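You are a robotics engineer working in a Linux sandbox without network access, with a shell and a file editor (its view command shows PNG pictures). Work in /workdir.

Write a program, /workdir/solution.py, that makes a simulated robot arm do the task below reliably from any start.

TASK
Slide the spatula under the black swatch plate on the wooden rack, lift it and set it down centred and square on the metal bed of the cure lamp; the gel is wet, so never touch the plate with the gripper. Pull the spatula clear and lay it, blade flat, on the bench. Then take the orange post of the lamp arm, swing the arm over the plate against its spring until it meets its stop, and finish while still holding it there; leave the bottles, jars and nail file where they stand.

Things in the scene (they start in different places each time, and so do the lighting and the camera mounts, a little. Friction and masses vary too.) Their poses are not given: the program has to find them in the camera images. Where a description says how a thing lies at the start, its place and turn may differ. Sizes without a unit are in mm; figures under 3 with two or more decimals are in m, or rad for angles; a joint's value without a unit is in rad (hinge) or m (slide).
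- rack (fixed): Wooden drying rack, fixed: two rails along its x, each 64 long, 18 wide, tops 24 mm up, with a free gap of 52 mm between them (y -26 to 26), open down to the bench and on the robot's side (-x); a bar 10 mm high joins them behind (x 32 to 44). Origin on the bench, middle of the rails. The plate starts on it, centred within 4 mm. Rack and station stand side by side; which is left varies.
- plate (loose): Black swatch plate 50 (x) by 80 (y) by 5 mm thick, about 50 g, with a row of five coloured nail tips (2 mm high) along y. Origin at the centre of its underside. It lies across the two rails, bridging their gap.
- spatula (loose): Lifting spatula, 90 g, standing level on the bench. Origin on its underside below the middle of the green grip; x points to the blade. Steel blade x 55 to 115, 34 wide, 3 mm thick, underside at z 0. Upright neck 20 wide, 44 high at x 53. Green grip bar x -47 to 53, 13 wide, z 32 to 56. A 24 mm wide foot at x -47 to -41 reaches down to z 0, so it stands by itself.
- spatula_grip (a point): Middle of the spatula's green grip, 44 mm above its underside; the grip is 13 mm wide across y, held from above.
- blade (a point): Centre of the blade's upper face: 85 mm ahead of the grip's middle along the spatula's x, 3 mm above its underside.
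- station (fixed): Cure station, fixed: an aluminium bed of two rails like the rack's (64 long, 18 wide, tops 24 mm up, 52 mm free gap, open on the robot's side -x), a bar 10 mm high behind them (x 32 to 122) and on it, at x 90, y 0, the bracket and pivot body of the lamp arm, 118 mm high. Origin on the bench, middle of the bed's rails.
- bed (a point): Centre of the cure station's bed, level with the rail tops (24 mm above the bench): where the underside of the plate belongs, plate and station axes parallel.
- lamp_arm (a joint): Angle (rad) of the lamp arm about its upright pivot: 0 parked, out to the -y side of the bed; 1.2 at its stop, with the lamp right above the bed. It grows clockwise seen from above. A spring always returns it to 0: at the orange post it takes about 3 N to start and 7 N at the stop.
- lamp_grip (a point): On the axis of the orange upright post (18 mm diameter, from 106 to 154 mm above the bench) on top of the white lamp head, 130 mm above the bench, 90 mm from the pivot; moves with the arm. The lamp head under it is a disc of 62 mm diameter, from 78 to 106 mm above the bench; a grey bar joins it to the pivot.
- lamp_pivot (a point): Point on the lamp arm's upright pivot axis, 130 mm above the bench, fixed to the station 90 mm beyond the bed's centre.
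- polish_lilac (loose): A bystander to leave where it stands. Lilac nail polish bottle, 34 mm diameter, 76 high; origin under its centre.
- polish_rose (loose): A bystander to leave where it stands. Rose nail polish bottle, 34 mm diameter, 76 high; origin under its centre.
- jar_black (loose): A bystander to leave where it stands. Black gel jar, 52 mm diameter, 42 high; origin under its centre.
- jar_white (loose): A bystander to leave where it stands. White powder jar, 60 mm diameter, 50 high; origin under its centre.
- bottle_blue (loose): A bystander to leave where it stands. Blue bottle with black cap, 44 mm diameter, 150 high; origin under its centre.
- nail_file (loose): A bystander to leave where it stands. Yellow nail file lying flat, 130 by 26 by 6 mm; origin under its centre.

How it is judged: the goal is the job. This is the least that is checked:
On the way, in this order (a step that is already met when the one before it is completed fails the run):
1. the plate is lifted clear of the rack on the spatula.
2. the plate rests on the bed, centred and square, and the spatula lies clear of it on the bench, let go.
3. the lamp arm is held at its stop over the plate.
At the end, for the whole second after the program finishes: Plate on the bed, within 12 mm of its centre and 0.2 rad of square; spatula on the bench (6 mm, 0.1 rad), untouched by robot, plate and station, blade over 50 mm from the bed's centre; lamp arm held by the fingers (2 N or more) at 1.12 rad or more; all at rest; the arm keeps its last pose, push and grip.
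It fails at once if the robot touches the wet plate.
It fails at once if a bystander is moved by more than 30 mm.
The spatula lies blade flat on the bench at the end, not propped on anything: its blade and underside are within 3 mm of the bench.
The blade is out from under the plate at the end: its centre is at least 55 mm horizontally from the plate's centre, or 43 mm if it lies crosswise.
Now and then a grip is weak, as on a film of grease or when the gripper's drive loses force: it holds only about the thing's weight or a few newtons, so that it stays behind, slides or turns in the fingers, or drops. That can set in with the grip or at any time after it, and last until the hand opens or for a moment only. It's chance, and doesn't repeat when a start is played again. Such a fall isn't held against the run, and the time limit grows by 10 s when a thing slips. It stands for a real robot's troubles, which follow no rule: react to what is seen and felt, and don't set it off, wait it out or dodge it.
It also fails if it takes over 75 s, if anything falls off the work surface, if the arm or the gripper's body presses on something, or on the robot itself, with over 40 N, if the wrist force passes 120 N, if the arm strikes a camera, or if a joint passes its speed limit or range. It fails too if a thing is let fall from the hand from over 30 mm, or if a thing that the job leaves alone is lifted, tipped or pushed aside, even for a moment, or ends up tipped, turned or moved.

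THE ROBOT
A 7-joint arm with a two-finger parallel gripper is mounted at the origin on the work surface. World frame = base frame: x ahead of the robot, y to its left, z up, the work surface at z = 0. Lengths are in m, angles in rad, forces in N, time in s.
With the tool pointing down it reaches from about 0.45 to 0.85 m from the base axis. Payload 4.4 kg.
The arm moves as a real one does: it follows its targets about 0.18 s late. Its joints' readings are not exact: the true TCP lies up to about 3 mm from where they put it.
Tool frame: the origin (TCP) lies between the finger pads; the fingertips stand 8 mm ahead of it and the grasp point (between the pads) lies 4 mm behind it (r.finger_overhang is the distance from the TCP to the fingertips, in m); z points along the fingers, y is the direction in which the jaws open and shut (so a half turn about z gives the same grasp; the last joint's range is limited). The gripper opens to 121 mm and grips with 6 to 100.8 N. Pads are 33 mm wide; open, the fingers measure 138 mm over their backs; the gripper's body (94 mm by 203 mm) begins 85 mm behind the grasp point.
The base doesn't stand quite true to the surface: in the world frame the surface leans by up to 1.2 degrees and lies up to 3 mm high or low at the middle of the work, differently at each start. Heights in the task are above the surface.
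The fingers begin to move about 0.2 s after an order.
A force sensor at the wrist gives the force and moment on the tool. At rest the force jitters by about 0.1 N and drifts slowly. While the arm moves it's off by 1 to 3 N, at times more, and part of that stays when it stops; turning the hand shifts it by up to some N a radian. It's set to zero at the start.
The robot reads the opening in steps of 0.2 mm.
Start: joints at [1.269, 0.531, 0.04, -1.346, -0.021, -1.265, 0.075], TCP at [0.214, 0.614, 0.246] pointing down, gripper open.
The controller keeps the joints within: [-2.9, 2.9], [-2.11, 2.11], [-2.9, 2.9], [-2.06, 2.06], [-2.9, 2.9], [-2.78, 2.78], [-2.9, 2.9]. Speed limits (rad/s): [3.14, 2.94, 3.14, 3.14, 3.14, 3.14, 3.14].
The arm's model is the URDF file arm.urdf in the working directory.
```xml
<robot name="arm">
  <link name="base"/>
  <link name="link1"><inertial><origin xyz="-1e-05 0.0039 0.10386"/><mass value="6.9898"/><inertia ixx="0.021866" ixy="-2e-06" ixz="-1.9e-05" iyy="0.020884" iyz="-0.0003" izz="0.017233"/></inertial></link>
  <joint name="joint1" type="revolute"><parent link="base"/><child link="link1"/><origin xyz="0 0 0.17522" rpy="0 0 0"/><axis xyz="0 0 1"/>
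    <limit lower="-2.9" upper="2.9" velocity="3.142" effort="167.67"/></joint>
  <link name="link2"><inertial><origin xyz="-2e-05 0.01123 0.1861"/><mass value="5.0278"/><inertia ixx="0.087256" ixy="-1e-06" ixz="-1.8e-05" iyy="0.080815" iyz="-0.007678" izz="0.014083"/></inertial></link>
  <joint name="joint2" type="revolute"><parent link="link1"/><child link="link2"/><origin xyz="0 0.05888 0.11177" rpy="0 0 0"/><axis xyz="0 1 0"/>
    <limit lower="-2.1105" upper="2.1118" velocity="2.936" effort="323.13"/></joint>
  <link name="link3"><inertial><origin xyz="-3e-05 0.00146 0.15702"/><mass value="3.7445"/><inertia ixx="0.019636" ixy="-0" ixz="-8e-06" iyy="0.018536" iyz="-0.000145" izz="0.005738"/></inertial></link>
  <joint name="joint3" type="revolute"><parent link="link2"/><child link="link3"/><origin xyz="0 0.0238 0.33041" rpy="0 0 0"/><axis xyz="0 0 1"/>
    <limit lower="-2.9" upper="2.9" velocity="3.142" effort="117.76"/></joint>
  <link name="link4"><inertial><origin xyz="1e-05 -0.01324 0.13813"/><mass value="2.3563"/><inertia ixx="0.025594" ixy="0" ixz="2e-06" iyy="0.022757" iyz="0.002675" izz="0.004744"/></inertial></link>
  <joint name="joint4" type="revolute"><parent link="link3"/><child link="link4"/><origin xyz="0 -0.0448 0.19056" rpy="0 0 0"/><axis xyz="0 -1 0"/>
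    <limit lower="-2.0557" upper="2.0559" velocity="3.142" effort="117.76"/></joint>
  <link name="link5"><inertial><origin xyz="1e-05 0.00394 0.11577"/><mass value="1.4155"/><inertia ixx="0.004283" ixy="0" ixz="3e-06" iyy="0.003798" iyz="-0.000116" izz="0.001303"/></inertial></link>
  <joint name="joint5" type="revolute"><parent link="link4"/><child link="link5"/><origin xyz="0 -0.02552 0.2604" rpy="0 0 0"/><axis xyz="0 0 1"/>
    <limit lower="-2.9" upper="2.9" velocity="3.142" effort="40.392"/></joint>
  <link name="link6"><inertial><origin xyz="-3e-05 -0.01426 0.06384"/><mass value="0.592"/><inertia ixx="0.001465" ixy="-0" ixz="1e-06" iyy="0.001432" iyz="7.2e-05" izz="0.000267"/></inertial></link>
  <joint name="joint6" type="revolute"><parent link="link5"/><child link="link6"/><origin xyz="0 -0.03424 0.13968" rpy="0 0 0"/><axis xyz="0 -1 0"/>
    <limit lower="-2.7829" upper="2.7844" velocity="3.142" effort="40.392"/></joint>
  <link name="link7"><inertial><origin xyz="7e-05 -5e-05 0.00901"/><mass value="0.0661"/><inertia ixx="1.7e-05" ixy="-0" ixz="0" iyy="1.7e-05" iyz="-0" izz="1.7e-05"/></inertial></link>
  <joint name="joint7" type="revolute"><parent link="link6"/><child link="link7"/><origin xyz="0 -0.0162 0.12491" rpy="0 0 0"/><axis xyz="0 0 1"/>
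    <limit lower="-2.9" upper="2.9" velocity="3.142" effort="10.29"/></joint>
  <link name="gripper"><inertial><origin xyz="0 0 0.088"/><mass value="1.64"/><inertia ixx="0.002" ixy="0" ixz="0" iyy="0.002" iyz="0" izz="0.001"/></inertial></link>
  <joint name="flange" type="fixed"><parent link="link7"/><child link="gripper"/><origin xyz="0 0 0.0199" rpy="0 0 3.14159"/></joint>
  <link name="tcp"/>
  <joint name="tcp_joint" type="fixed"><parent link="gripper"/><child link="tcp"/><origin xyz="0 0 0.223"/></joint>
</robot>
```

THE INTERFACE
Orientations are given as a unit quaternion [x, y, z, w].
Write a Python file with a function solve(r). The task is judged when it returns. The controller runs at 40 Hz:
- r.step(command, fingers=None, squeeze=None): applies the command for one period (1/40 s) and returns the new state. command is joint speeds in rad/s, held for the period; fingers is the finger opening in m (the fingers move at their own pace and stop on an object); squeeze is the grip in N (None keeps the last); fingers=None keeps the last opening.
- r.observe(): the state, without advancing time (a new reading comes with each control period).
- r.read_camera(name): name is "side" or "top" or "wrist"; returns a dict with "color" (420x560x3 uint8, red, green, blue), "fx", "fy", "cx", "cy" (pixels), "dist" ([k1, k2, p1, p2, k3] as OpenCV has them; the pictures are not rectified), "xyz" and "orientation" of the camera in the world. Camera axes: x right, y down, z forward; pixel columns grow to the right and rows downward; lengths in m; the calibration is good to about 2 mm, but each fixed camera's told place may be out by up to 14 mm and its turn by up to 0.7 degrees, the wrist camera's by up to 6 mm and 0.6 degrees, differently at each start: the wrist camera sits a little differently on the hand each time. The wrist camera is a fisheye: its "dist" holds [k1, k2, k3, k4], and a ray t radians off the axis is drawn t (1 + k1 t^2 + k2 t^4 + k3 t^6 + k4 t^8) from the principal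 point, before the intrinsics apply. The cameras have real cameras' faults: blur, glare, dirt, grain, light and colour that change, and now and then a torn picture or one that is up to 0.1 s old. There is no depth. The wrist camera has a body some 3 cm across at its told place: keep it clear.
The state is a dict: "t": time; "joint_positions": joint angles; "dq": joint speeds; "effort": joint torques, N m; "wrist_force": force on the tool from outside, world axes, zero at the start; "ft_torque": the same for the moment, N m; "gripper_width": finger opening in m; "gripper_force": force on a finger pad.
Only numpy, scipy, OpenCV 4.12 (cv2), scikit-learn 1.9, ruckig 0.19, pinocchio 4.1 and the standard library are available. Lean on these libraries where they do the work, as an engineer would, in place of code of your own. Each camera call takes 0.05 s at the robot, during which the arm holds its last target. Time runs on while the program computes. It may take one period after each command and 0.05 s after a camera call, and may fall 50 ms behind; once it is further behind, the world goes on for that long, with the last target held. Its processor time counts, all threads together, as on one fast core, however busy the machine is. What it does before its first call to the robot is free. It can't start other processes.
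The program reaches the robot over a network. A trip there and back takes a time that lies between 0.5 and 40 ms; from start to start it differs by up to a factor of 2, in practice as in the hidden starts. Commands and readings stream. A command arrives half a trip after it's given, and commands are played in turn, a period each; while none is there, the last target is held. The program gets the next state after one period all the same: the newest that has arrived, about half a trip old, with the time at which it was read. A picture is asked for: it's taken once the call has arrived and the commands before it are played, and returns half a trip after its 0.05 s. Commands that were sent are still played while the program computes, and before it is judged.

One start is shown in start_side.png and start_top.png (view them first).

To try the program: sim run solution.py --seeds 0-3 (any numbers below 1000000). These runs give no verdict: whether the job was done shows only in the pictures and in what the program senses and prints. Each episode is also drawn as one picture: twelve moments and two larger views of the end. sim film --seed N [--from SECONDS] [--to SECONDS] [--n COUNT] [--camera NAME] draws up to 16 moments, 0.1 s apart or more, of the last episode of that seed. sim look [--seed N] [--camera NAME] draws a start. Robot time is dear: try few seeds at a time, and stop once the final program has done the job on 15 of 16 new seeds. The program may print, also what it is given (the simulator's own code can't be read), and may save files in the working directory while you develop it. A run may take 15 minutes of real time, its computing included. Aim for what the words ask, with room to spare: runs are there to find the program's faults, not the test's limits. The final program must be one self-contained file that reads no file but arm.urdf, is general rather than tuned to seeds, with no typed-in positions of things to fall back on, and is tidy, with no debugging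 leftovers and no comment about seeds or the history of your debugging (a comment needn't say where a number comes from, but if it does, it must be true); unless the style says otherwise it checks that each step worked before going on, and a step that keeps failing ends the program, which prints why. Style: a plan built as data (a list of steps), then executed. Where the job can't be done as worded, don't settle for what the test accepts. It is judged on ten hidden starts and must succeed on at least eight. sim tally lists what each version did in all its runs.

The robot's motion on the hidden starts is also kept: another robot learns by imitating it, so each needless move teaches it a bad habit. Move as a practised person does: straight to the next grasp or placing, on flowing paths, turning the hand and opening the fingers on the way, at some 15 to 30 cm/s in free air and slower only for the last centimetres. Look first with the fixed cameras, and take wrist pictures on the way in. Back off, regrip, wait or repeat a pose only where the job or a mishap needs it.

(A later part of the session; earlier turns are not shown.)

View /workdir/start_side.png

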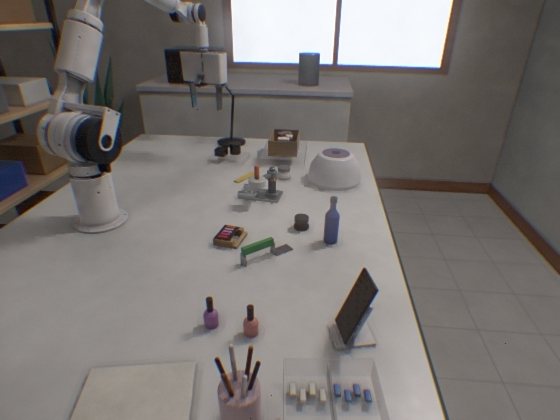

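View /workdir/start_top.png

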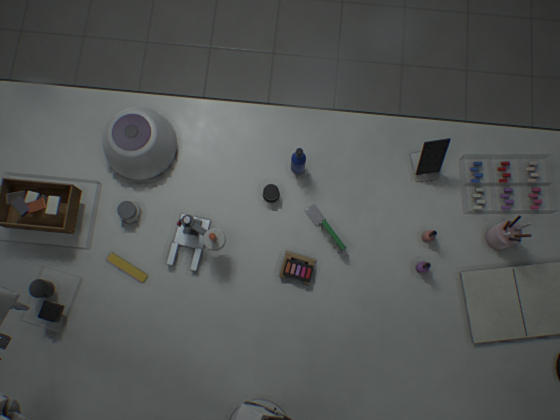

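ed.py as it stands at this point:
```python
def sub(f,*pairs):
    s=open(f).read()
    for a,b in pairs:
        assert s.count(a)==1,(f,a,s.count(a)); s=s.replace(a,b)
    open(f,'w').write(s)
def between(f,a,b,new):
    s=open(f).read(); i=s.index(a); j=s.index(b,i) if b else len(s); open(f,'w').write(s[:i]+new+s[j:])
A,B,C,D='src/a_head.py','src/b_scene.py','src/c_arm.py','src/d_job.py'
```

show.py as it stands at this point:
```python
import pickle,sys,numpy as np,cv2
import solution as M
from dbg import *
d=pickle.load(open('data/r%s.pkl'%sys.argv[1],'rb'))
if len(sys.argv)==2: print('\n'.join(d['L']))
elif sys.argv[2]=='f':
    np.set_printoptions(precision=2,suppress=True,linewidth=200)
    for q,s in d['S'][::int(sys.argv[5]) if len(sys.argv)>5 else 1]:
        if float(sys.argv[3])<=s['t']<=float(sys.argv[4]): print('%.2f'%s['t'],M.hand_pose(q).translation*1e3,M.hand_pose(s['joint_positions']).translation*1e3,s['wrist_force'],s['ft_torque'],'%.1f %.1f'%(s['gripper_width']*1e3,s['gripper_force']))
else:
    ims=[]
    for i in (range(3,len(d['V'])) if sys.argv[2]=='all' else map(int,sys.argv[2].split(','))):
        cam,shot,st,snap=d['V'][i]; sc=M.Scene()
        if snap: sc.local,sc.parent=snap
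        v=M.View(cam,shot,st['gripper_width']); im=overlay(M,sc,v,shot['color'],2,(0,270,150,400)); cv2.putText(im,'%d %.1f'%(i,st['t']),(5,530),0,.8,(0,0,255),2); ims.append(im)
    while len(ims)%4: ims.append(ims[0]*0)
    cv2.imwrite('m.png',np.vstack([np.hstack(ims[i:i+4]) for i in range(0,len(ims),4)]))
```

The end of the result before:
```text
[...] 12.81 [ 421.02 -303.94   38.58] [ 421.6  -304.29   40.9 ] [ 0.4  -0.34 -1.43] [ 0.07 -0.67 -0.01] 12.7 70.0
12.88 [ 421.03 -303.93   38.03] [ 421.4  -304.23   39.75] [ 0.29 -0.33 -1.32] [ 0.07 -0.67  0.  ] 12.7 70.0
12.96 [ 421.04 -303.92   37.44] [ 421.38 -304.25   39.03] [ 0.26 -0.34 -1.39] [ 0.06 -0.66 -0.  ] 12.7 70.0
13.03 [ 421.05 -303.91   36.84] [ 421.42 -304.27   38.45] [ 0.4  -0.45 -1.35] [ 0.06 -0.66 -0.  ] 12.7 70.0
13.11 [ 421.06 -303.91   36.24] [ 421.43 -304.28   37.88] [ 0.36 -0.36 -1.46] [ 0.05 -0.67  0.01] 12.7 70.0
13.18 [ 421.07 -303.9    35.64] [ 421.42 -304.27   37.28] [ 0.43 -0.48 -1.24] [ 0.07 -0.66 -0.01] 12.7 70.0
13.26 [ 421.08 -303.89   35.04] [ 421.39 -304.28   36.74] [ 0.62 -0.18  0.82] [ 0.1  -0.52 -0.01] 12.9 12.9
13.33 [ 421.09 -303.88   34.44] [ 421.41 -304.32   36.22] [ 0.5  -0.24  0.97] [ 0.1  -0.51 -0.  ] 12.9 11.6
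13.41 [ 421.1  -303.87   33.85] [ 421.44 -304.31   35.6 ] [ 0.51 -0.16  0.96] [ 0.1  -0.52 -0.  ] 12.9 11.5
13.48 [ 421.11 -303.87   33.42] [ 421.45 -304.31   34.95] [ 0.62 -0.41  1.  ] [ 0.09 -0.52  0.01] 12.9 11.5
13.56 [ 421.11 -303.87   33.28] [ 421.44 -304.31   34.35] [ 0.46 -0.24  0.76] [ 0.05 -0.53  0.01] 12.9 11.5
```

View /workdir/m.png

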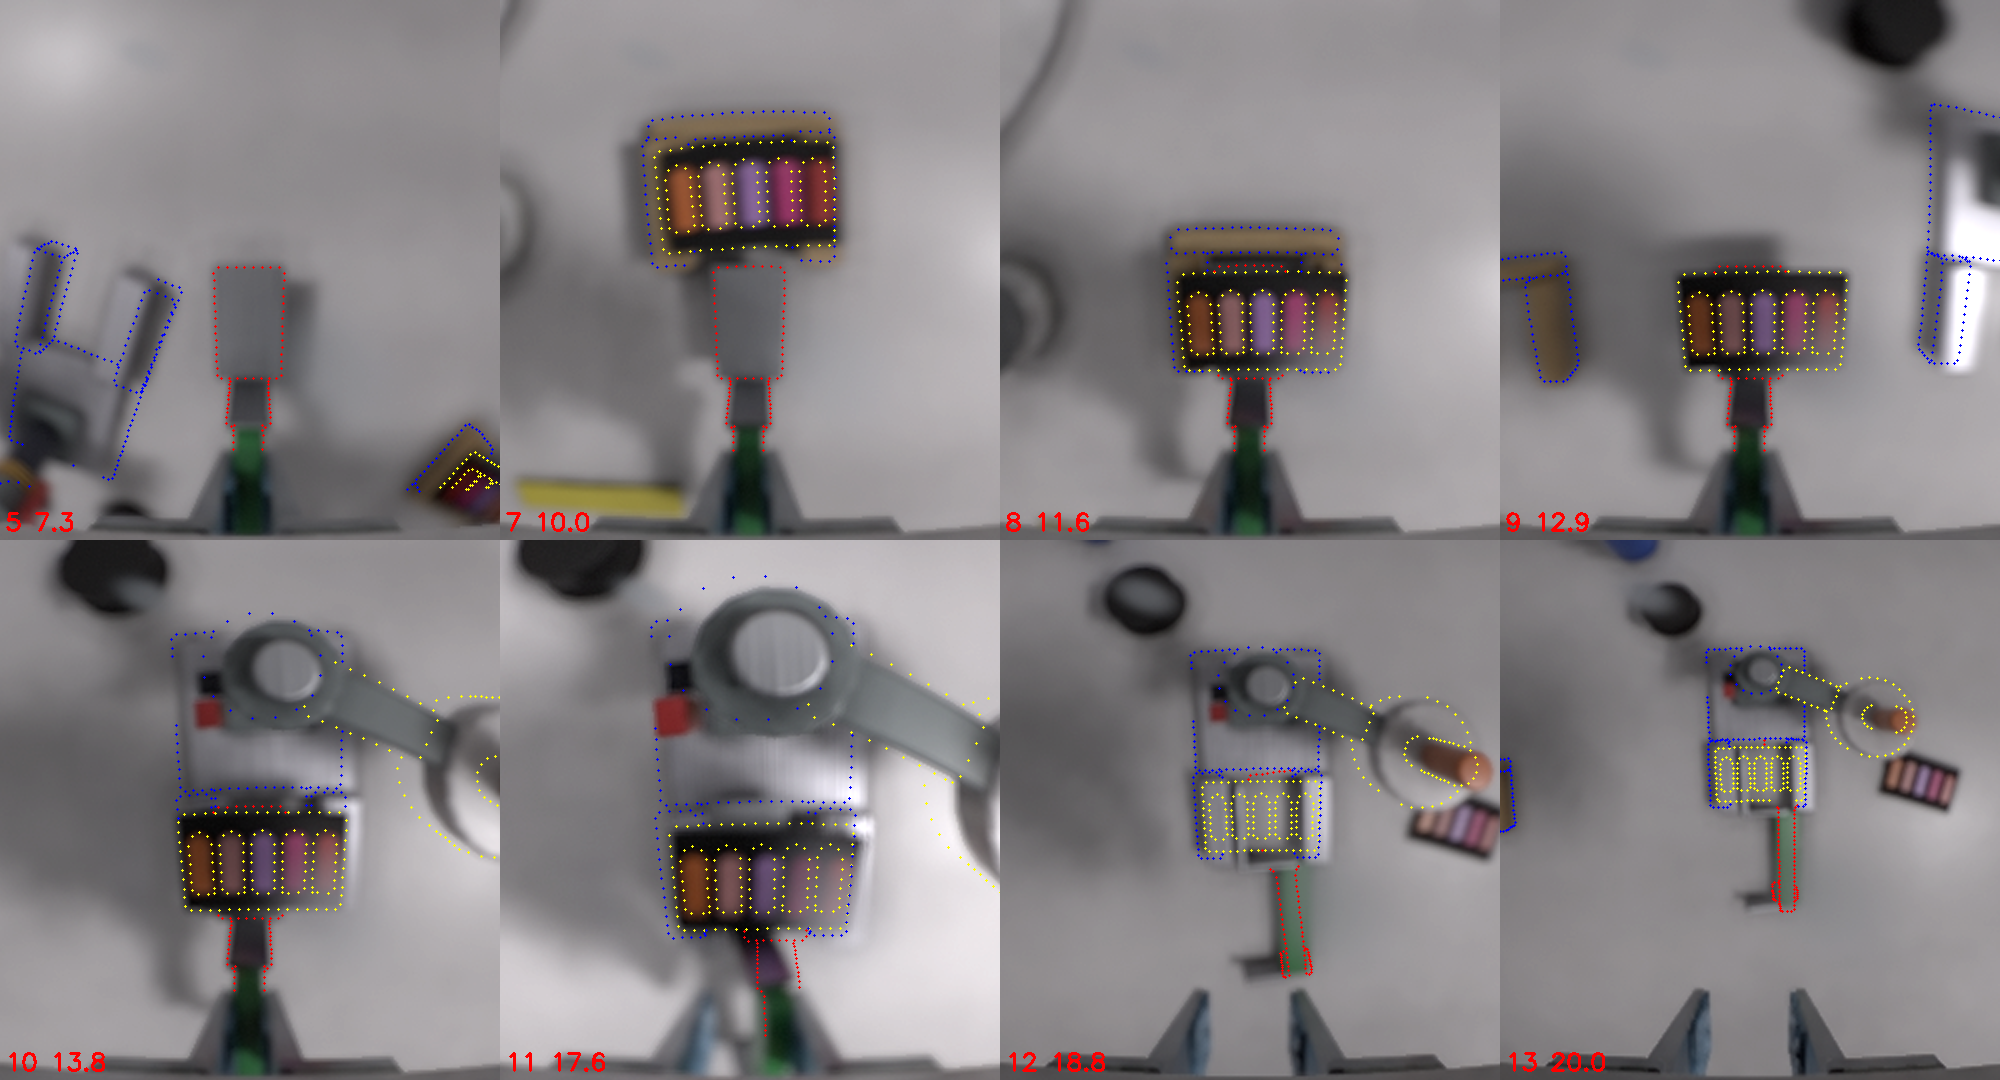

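```bash
cd /workdir; cat > replay.py <<'E'
import pickle,sys,types,numpy as np,pinocchio as pin
np.set_printoptions(precision=1,suppress=True,linewidth=220)
def load(patch=()):
    s=''.join(open('src/'+f).read() for f in('a_head.py','b_scene.py','c_arm.py','d_job.py'))
    for a,b in patch: assert a in s,a; s=s.replace(a,b)
    M=types.ModuleType('M'); exec(s,M.__dict__); return M
def replay(M,seed,cb):
    d=pickle.load(open('data/r%s.pkl'%seed,'rb')); V=d['V']; S=[x for _,x in d['S']]; T=np.array([x['t'] for x in S])
    at=lambda t:S[min(np.searchsorted(T,t),len(S)-1)]; hand=lambda t:M.hand_pose(at(t)['joint_positions'])
    ev=[];end=1e9
    for l in d['L']:
        if '==' in l or 'open:' in l:
            t=float(l.split()[0])
            if 'recover' in l or 'change' in l: end=t; break
            if '== slide' in l: ev.append((t,t,'spatula','hand',M.spread(.3,.3,.15,.15),dict(y=0,yaw=0,roll=np.pi)))
            if '== lift' in l: ev.append((t,t+.75,'plate','spatula',M.spread(1,.2,1,.2),dict(z=.003,pitch=0,roll=0)))
            if '== set' in l: ev.append((t+.01,t+.8,'plate','station',M.spread(1.5,.2,1.5,.2),dict(z=.024,pitch=0,roll=0)))
            if 'open:' in l: ev.append((t,t,'spatula','bench',M.spread(1,.2,1,.1),dict(z=0,pitch=0,roll=0)))
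    sc=M.Scene(); mk=lambda i:M.View(V[i][0],V[i][1],V[i][2]['gripper_width'])
    v=mk(0); mount=M.hand_pose(V[0][2]['joint_positions']).actInv(v.told); sc.adopt(v,mount,np.zeros(6)); sc.survey(mk(1),mk(2))
    for i in range(3,len(V)):
        t=V[i][2]['t']
        if t>end: break
        while ev and ev[0][0]<t-.011:
            _,th,n,p,sg,fx=ev.pop(0); sc.put('hand',None,hand(th),M.spread(.5,.5,.05,.05)); sc.attach(n,p,sg,**fx)
        k=np.searchsorted(T,t-.02); dq=np.mean([x['dq'] for x in S[max(k-4,0):k]],0)
        vel=pin.computeFrameJacobian(M.MODEL,M.DATA,V[i][2]['joint_positions'],M.TCP)@dq
        v=mk(i); sc.adopt(v,mount,vel); cb(sc,v,i,t,vel,V[i][1]['color'],mount)
SEEDS=[0,1,3,4,5,6,7,11,26,100,101,102,103,104,105,106,107,108,109]
def loose(M,sc,v,n,xy=5):
    P=sc.P.copy(); s=sc.slot[n]; P[s,s]+=np.diag(M.spread(xy,3,1.5,.2)**2)
    f,S,g=sc.weigh(v,n,P)
    if f is None: return None
    c=M.SHAPES[n].centre; return f.support,(pin.exp6(f.shift).act(c)-c)*1e3,np.degrees(f.shift[5])
if __name__=='__main__':
    M=load()
    for seed in sys.argv[1:]:
        print('##',seed)
        def cb(sc,v,i,t,vel,col,mount):
            out=[]
            for n in('plate','rack','station','lamp','spatula'):
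                r=loose(M,sc,v,n); c=sc.between('wrist',n).act(M.SHAPES[n].centre)
                if r and r[0]>.25: out.append('%s a%d %.2f %s'%(n[:3],np.degrees(np.arccos(c[2]/np.linalg.norm(c))),r[0],r[1]))
            print(i,'%.1f v%.2f'%(t,np.linalg.norm(vel[:3])),' '.join(out))
            for n in("plate", "rack", "lamp", "station", "spatula"): sc.measure(v,n)
        replay(M,seed,cb)
E
python replay.py 104 105 7 101; python show.py 105 4,5,6,7,8,9,11,13; python show.py 105 f 5.1 6.3 3
```

View /workdir/m.png

```text
## 104
3 4.9 v0.14 pla a35 0.60 [25.5 -4.6 -7.2] rac a33 0.54 [ 26.4   0.5 -12.6] sta a16 0.38 [ 15.6  -2.  -13.9] spa a2 0.62 [-18.2  14.4   3. ]
4 5.1 v0.11 pla a36 0.60 [ 9.7 -0.4 -7.5] rac a34 0.55 [ 8.7  0.2 -8.6] sta a16 0.35 [  3.9  -3.6 -11.3] spa a2 0.58 [0.6 6.4 5.5]
5 7.3 v0.10 pla a32 0.59 [ 2.4 -0.2 -1.1] rac a29 0.54 [ 3.  -0.6  1.7] sta a24 0.27 [ 1.3 -1.8 -6.4] lam a48 0.29 [-18.8 -16.    0.6] spa a2 0.61 [1.1 1.1 2.5]
6 9.6 v0.10 pla a27 0.35 [-1.2 -5.6 -1.8] rac a29 0.27 [-2.6  1.  -1.1] lam a84 0.28 [ -8.2 -11.7   5.6] spa a2 0.62 [ 1.1 -0.3  2.2]
7 10.0 v0.10 pla a30 0.61 [ 2.1 -8.4  5.2] rac a33 0.53 [-0.2 -5.   3.7] sta a67 0.47 [ 2.8 -8.4 -0.1] lam a81 0.32 [-11.8  -7.7   3.9] spa a2 0.50 [-0.6  0.5 -1. ]
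8 11.6 v0.05 pla a13 0.69 [ 0.1 -6.4  3.2] rac a18 0.41 [-1.7 -5.3  3.8] sta a60 0.45 [ -1.9 -19.2 -10.3] lam a75 0.32 [-10.6  -6.    7.8] spa a2 0.61 [-5.6 -0.  -7.4]
9 12.9 v0.20 pla a13 0.71 [ 0.  -0.6  0.1] rac a36 0.48 [-4.6  5.1 -5.7] sta a42 0.38 [-0.7  0.1 10.1] lam a63 0.33 [-21.6  -7.8  -4.5] spa a2 0.52 [-4.7  0.4 -7.1]
10 13.8 v0.03 pla a13 0.70 [-0.  -0.2  0.2] rac a52 0.51 [-7.2 14.4 -6.4] sta a26 0.35 [-12.6  -0.1   2.8] lam a40 0.37 [-9.9 -1.7  0.3] spa a2 0.52 [-5.8  0.5 -7.8]
## 105
3 3.7 v0.13 sta a33 0.44 [-6.4 -6.3 -7.9] lam a46 0.46 [ -3.9  -9.7 -10. ] spa a2 0.59 [21.9 -9.6  4.5]
4 4.0 v0.10 sta a34 0.43 [-5.8  2.   0.4] lam a50 0.47 [ 2.1 -3.7  1.4] spa a3 0.46 [ 8.7 -1.9  8.3]
5 6.2 v0.27 spa a2 0.60 [ 3.  -4.1  0.3]
6 6.8 v0.28 pla a37 0.28 [-10.  -10.8   7.2] rac a39 0.34 [-9.2  6.1  5.5] spa a1 0.65 [ 4.4 -0.5 -4.3]
7 7.2 v0.14 pla a33 0.46 [-6.9 -2.9  2.8] rac a36 0.44 [-5.4 -3.4  4.7] sta a70 0.43 [-7.2 -8.5 -3. ] lam a82 0.36 [-4.1 -2.8  2.7] spa a1 0.54 [ 4.4 -1.8  1.3]
8 7.6 v0.01 pla a32 0.72 [-1.3 -2.5  3.6] rac a35 0.63 [-1.  -2.4  3.6] sta a70 0.38 [ -3.  -13.1  -6. ] spa a1 0.47 [-3.3 -1.3  2.7]
9 9.2 v0.05 pla a15 0.79 [-1.1 -0.3 -2.3] rac a20 0.47 [-0.8 -0.5  0.6] sta a63 0.38 [-3.5 -5.7 -3.7] lam a76 0.39 [-5.2 -2.1  3.1] spa a1 0.55 [-4.3 -0.6 -9. ]
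10 10.8 v0.20 pla a15 0.78 [-1.  -0.2 -4. ] rac a45 0.49 [-3.4  8.8 -3.8] sta a42 0.41 [-3.3  5.3  5.4] lam a63 0.37 [-18.   -0.3  -5.2] spa a1 0.56 [-2.3  0.  -9.8]
11 11.7 v0.04 pla a15 0.73 [ 0.   0.1 -0.4] rac a59 0.47 [-4.1 18.2 -2.7] sta a28 0.28 [-10.7  -0.7  -5.4] lam a42 0.43 [-2.5  3.9 -0.9] spa a1 0.53 [-3.3  0.1 -3.8]
12 13.5 v0.09 pla a30 0.71 [ 0.8 -0.2  4.8] rac a66 0.39 [-0.5 19.  -6.2] sta a44 0.47 [-11.7  -2.4  -5.4] lam a63 0.44 [ 1.8 -2.6  1.5] spa a1 0.46 [ 7.1 -0.5  4. ]
13 13.7 v0.06 pla a32 0.73 [1.1 0.3 3.3] rac a66 0.39 [ 0.3 18.7 -6.7] sta a45 0.52 [-12.1  -2.7  -5.2] lam a65 0.62 [ 0.5 -2.3  0.5] spa a1 0.49 [ 1.3  0.5 -2. ]
## 7
3 3.5 v0.14 pla a31 0.42 [ 8.5 -7.7  4.8] rac a31 0.35 [15.9 -5.6 -3.4] spa a4 0.53 [ 5.1 11.3  1.4]
4 3.9 v0.10 pla a35 0.50 [-1.8  0.7  2.4] rac a35 0.30 [ 6.1  3.6 -6.5] spa a3 0.50 [ 0.5 -1.1  0.9]
5 6.1 v0.10 pla a36 0.38 [ 0.1  0.3 -0.8] rac a37 0.37 [ 1.8  1.4 -2.4] spa a0 0.61 [-2.5  0.6 -5.5]
6 7.2 v0.07 pla a34 0.64 [-2.9  1.1 -0.6] rac a37 0.55 [-3.2  2.   0.4] sta a63 0.43 [-3.1  8.1 -0.3] lam a72 0.39 [15.9  5.8 -1.3] spa a0 0.58 [ 0.1 -1.1 -2.4]
7 7.4 v0.07 pla a33 0.73 [-0.5  0.9 -0.9] rac a37 0.56 [-0.7  1.3 -0.7] sta a66 0.45 [-2.5 -0.8  0.6] lam a76 0.53 [ 9.1  0.5 -2. ] spa a0 0.59 [-0.3 -0.5 -1.9]
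8 9.4 v0.04 pla a16 0.85 [-0.9 -0.2 -4.3] rac a21 0.53 [-1.2  0.1 -1. ] sta a60 0.47 [-2.6  1.6 -1.7] lam a68 0.51 [ 4.6  0.9 -0.5] spa a0 0.63 [-4.3 -0.6 -8. ]
9 10.9 v0.20 pla a16 0.74 [-1.9  0.3 -5.6] rac a43 0.42 [ 1.4 -8.2 -8.1] sta a41 0.31 [ 1.4 -2.5 -1.2] lam a42 0.28 [-1.3 -4.9  2.3] spa a0 0.63 [-5.1 -0.1 -8.2]
10 11.4 v0.12 pla a16 0.74 [-0.6 -0.2 -2.4] rac a49 0.44 [  2.4 -15.   -8.6] sta a30 0.30 [-5.1 -8.8 -3.4] lam a41 0.40 [-11.6  -7.2  -0.1] spa a0 0.63 [-5.1  0.2 -8.3]
11 13.3 v0.11 pla a29 0.72 [0.  0.1 3.5] rac a56 0.42 [  1.7 -16.6  -7.7] sta a42 0.53 [-0.7 -4.7  3. ] lam a61 0.50 [-8.9 -5.7  0.5] spa a0 0.43 [-7.9  0.1 -3.3]
12 16.1 v0.11 pla a16 0.74 [-1.9 -2.4 -1.6] sta a14 0.50 [-7.5  2.1  4.5] lam a0 0.59 [-7.3 -0.2 -8.1] spa a28 0.78 [-9.2 -2.2 -7.3]
13 16.2 v0.11 pla a16 0.73 [-1.3 -0.9 -1.5] sta a14 0.50 [-7.4  4.8  3.2] lam a1 0.61 [-6.   0.1 -8.8] spa a29 0.78 [-8.5 -0.7 -8.7]
## 101
3 4.4 v0.15 pla a19 0.62 [10.9  5.1 -0.3] rac a19 0.56 [16.9  5.5 -3.1] spa a2 0.49 [-7.8 -1.9  2.2]
4 4.9 v0.09 pla a21 0.58 [0.8 3.6 0.4] rac a20 0.55 [ 5.6  2.  -3.7] spa a0 0.45 [ 1.9 -2.2  3.8]
5 7.1 v0.07 pla a21 0.68 [-1.9  1.9  0.4] rac a21 0.57 [ 2.9 -0.6 -3.4] spa a3 0.59 [-0.3  0.5 -4.6]
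6 9.1 v0.05 pla a28 0.64 [-4.3  3.7 -2. ] rac a31 0.43 [-3.7  2.4 -1.1] sta a60 0.38 [-0.3 -1.   1.9] lam a67 0.41 [11.4  2.9 -3.4] spa a2 0.50 [-0.7 -0.2 -3. ]
7 9.5 v0.08 pla a29 0.74 [-0.5  1.4 -1.2] rac a33 0.44 [-0.3  0.8 -1.3] sta a67 0.47 [-0.8  3.8 -2.4] lam a76 0.52 [1.3 1.6 1.5] spa a2 0.53 [-0.8  0.4 -1.8]
8 11.4 v0.04 pla a13 0.81 [-0.7 -0.2 -1.8] rac a18 0.45 [-0.1 -0.   1.7] sta a60 0.49 [-1.  -8.   0.9] lam a65 0.63 [ 4.6  2.1 -4.5] spa a2 0.59 [-4.6 -0.8 -8.9]
9 12.6 v0.20 pla a13 0.79 [-0.8  0.1 -2.3] rac a31 0.45 [ 2.  -2.1 -2.1] sta a43 0.32 [ 1.7 -9.3  2.3] lam a42 0.41 [-2.9 -1.8  0.3] spa a2 0.57 [-4.  -0.9 -8.3]
10 13.6 v0.02 pla a13 0.78 [-0.6  0.2 -2.2] rac a48 0.52 [  1.1 -10.3  -6.6] sta a26 0.49 [ 2.7 -5.3 -2.1] lam a38 0.48 [-10.   -4.7  -3.4] spa a2 0.57 [-3.9 -0.7 -8.4]
11 14.0 v0.01 pla a13 0.78 [-0.5  0.1 -1.5] rac a49 0.52 [-0.5 -9.  -5.5] sta a26 0.50 [ 0.8 -3.  -0.2] lam a39 0.47 [-6.  -2.5 -4.9] spa a2 0.59 [-3.8 -0.6 -8.4]
12 15.9 v0.09 pla a27 0.72 [ 0.8  0.3 -1.3] rac a55 0.48 [ 1.3 -6.9 -3.6] sta a40 0.51 [ 1.1 -1.5 -3.6] lam a58 0.46 [-2.7 -5.5 -4.5] spa a2 0.50 [-0.1 -0.  -1.7]
13 19.8 v0.08 pla a16 0.74 [-1.9 -1.  -5. ] sta a13 0.49 [ 5.1  2.3 -1.2] lam a1 0.54 [-3.6  2.  -6.1] spa a28 0.65 [ 5.6 -1.6  5. ]
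5.16 [440.   -76.76  38.72] [440.48 -77.31  39.41] [-0.05 -1.96 -0.39] [-0.58  0.05  0.05] 27.2 0.0
5.23 [440.   -76.76  38.72] [440.59 -77.3   39.31] [ 1.48 -1.94 -0.49] [-0.56 -0.19 -0.04] 15.4 0.3
5.31 [440.   -76.75  38.97] [440.61 -77.28  39.31] [-0.59 -2.67  4.11] [-0.37  0.22  0.07] 12.7 70.0
5.38 [440.06 -76.26  42.26] [440.6  -77.27  39.31] [-0.6  -2.56  3.89] [-0.36  0.2   0.07] 12.7 70.0
5.46 [440.48 -73.08  50.65] [440.55 -77.25  39.48] [ 0.16 -2.38 -2.16] [-0.72  0.01  0.03] 12.7 69.9
5.53 [441.47 -65.34  62.  ] [439.24 -76.2   42.03] [-0.83 -3.16 -2.75] [-0.77  0.12  0.07] 12.7 69.9
5.61 [443.14 -52.35  71.71] [439.13 -72.96  48.72] [-0.69 -3.14 -2.67] [-0.81  0.11  0.06] 12.7 69.9
5.68 [445.38 -34.87  76.54] [440.93 -66.27  58.26] [-0.43 -3.49 -2.11] [-0.8   0.06  0.06] 12.7 69.9
5.76 [447.96 -14.83  77.31] [443.69 -55.09  67.42] [-0.29 -3.84 -0.3 ] [-0.76  0.01  0.06] 12.7 69.9
5.83 [450.59   5.64  77.31] [446.5  -39.88  73.54] [-0.35 -3.16 -0.92] [-0.72 -0.03  0.05] 12.7 69.9
5.91 [453.22  26.11  77.31] [449.1  -21.79  76.63] [ 0.72 -2.59 -1.04] [-0.69 -0.08  0.04] 12.7 69.9
5.98 [455.85  46.58  77.31] [451.69  -2.21  78.15] [-0.12 -2.89 -1.3 ] [-0.64 -0.15  0.03] 12.7 69.9
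6.06 [458.48  67.05  77.31] [454.23  17.96  78.74] [ 0.02 -2.13 -0.45] [-0.63 -0.2   0.04] 12.9 29.5
6.20 [461.11  87.52  77.31] [458.96  56.12  78.9 ] [ 0.54  0.07 -1.21] [-0.34 -0.41 -0.03] 12.7 70.0
6.28 [463.74 108.    77.31] [460.41  71.74  78.72] [ 0.63 -1.7  -1.44] [-0.49 -0.36  0.01] 12.7 70.0
```

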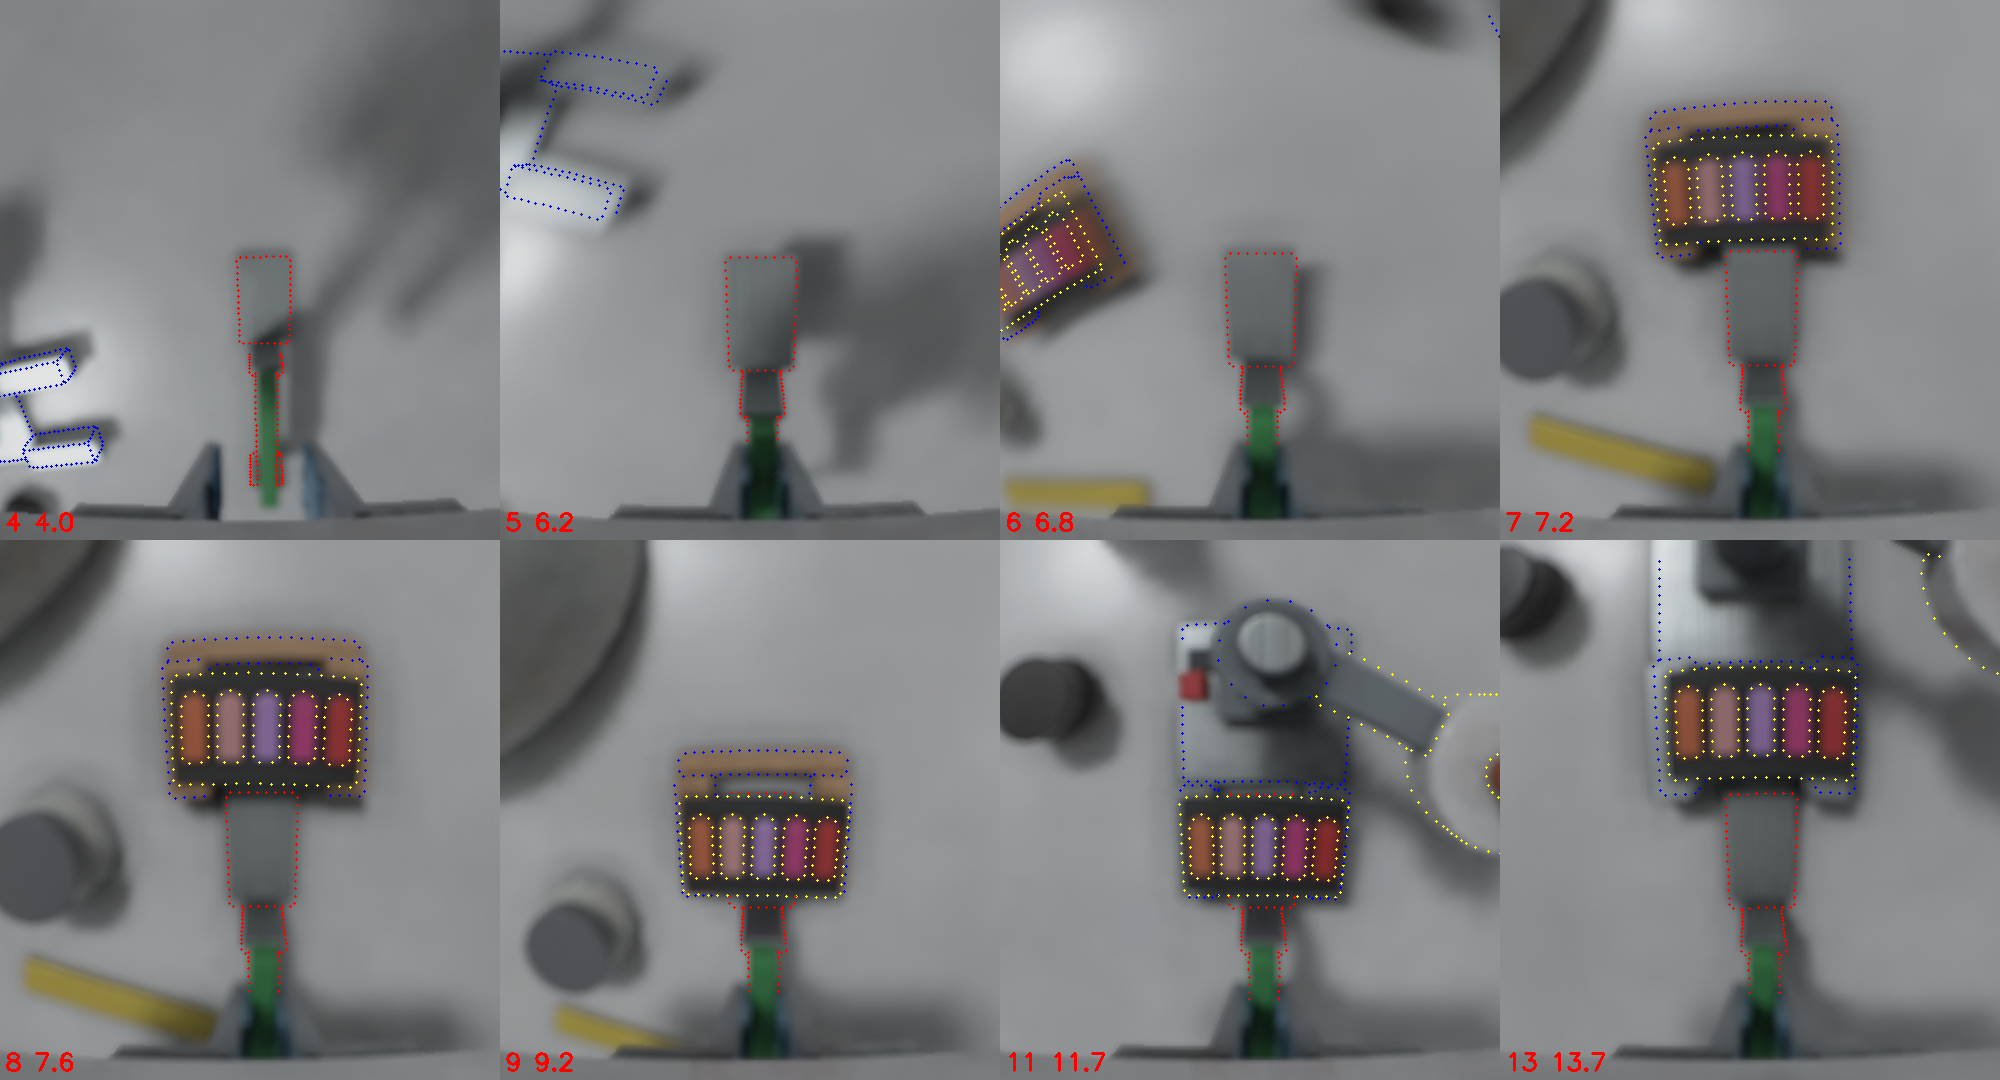

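```bash
cd /workdir; cat > t6.py <<'E'
from replay import *
import cv2
M=load()
def rect(sc,v,col,z):
    g=np.arange(480)*.00025; P=np.stack(np.broadcast_arrays(.15-g[:,None],.06-g[None],z),-1).reshape(-1,3)
    uv=v.project(M.apply(sc.between('wrist','station'),P))[0].reshape(480,480,2).astype('f4')
    im=cv2.remap(col[:,:,::-1],uv,None,cv2.INTER_CUBIC).astype('f4'); return im*150/np.median(col[100:250,140:420])
acc={}
for seed in [0,1,5,11,26,100,101,102,103,106,107,109]:
    def cb(sc,v,i,t,vel,col,mount):
        for n in("plate", "rack", "lamp", "station", "spatula"): sc.measure(v,n)
        c=sc.between('station','wrist').translation
        k='hover' if sc.parent['plate']=='spatula' and abs(c[1])<.02 else 'post' if sc.parent['spatula']=='bench' and sc.parent['plate']=='station' else 'back' if sc.parent['plate']=='station' else None
        if k:
            if seed==0: print(k,c*1e3)
            for z in(.018,.085,.112): acc.setdefault((k,z),[]).append(rect(sc,v,col,z))
    replay(M,seed,cb)
rows=[]
for k in('hover','back','post'):
    r=[]
    for z in(.018,.085,.112):
        im=np.clip(np.median(acc[k,z],0)*1.3,0,255).astype('u1')
        for j in range(0,480,40): cv2.line(im,(j,0),(j,6),(0,0,255));cv2.line(im,(0,j),(6,j),(0,0,255)); cv2.putText(im,str(60-j//4),(j-6,18),0,.35,(0,255,255));cv2.putText(im,str(150-j//4),(8,j+4),0,.35,(0,255,255))
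        r.append(im)
    rows.append(np.hstack(r))
cv2.imwrite('m.png',np.vstack(rows))
E
python t6.py
```

View /workdir/m.png

```text
hover [ 71.8   0.6 245.5]
back [ 11.2   0.4 216. ]
post [ 82.2  -9.7 385.1]
```

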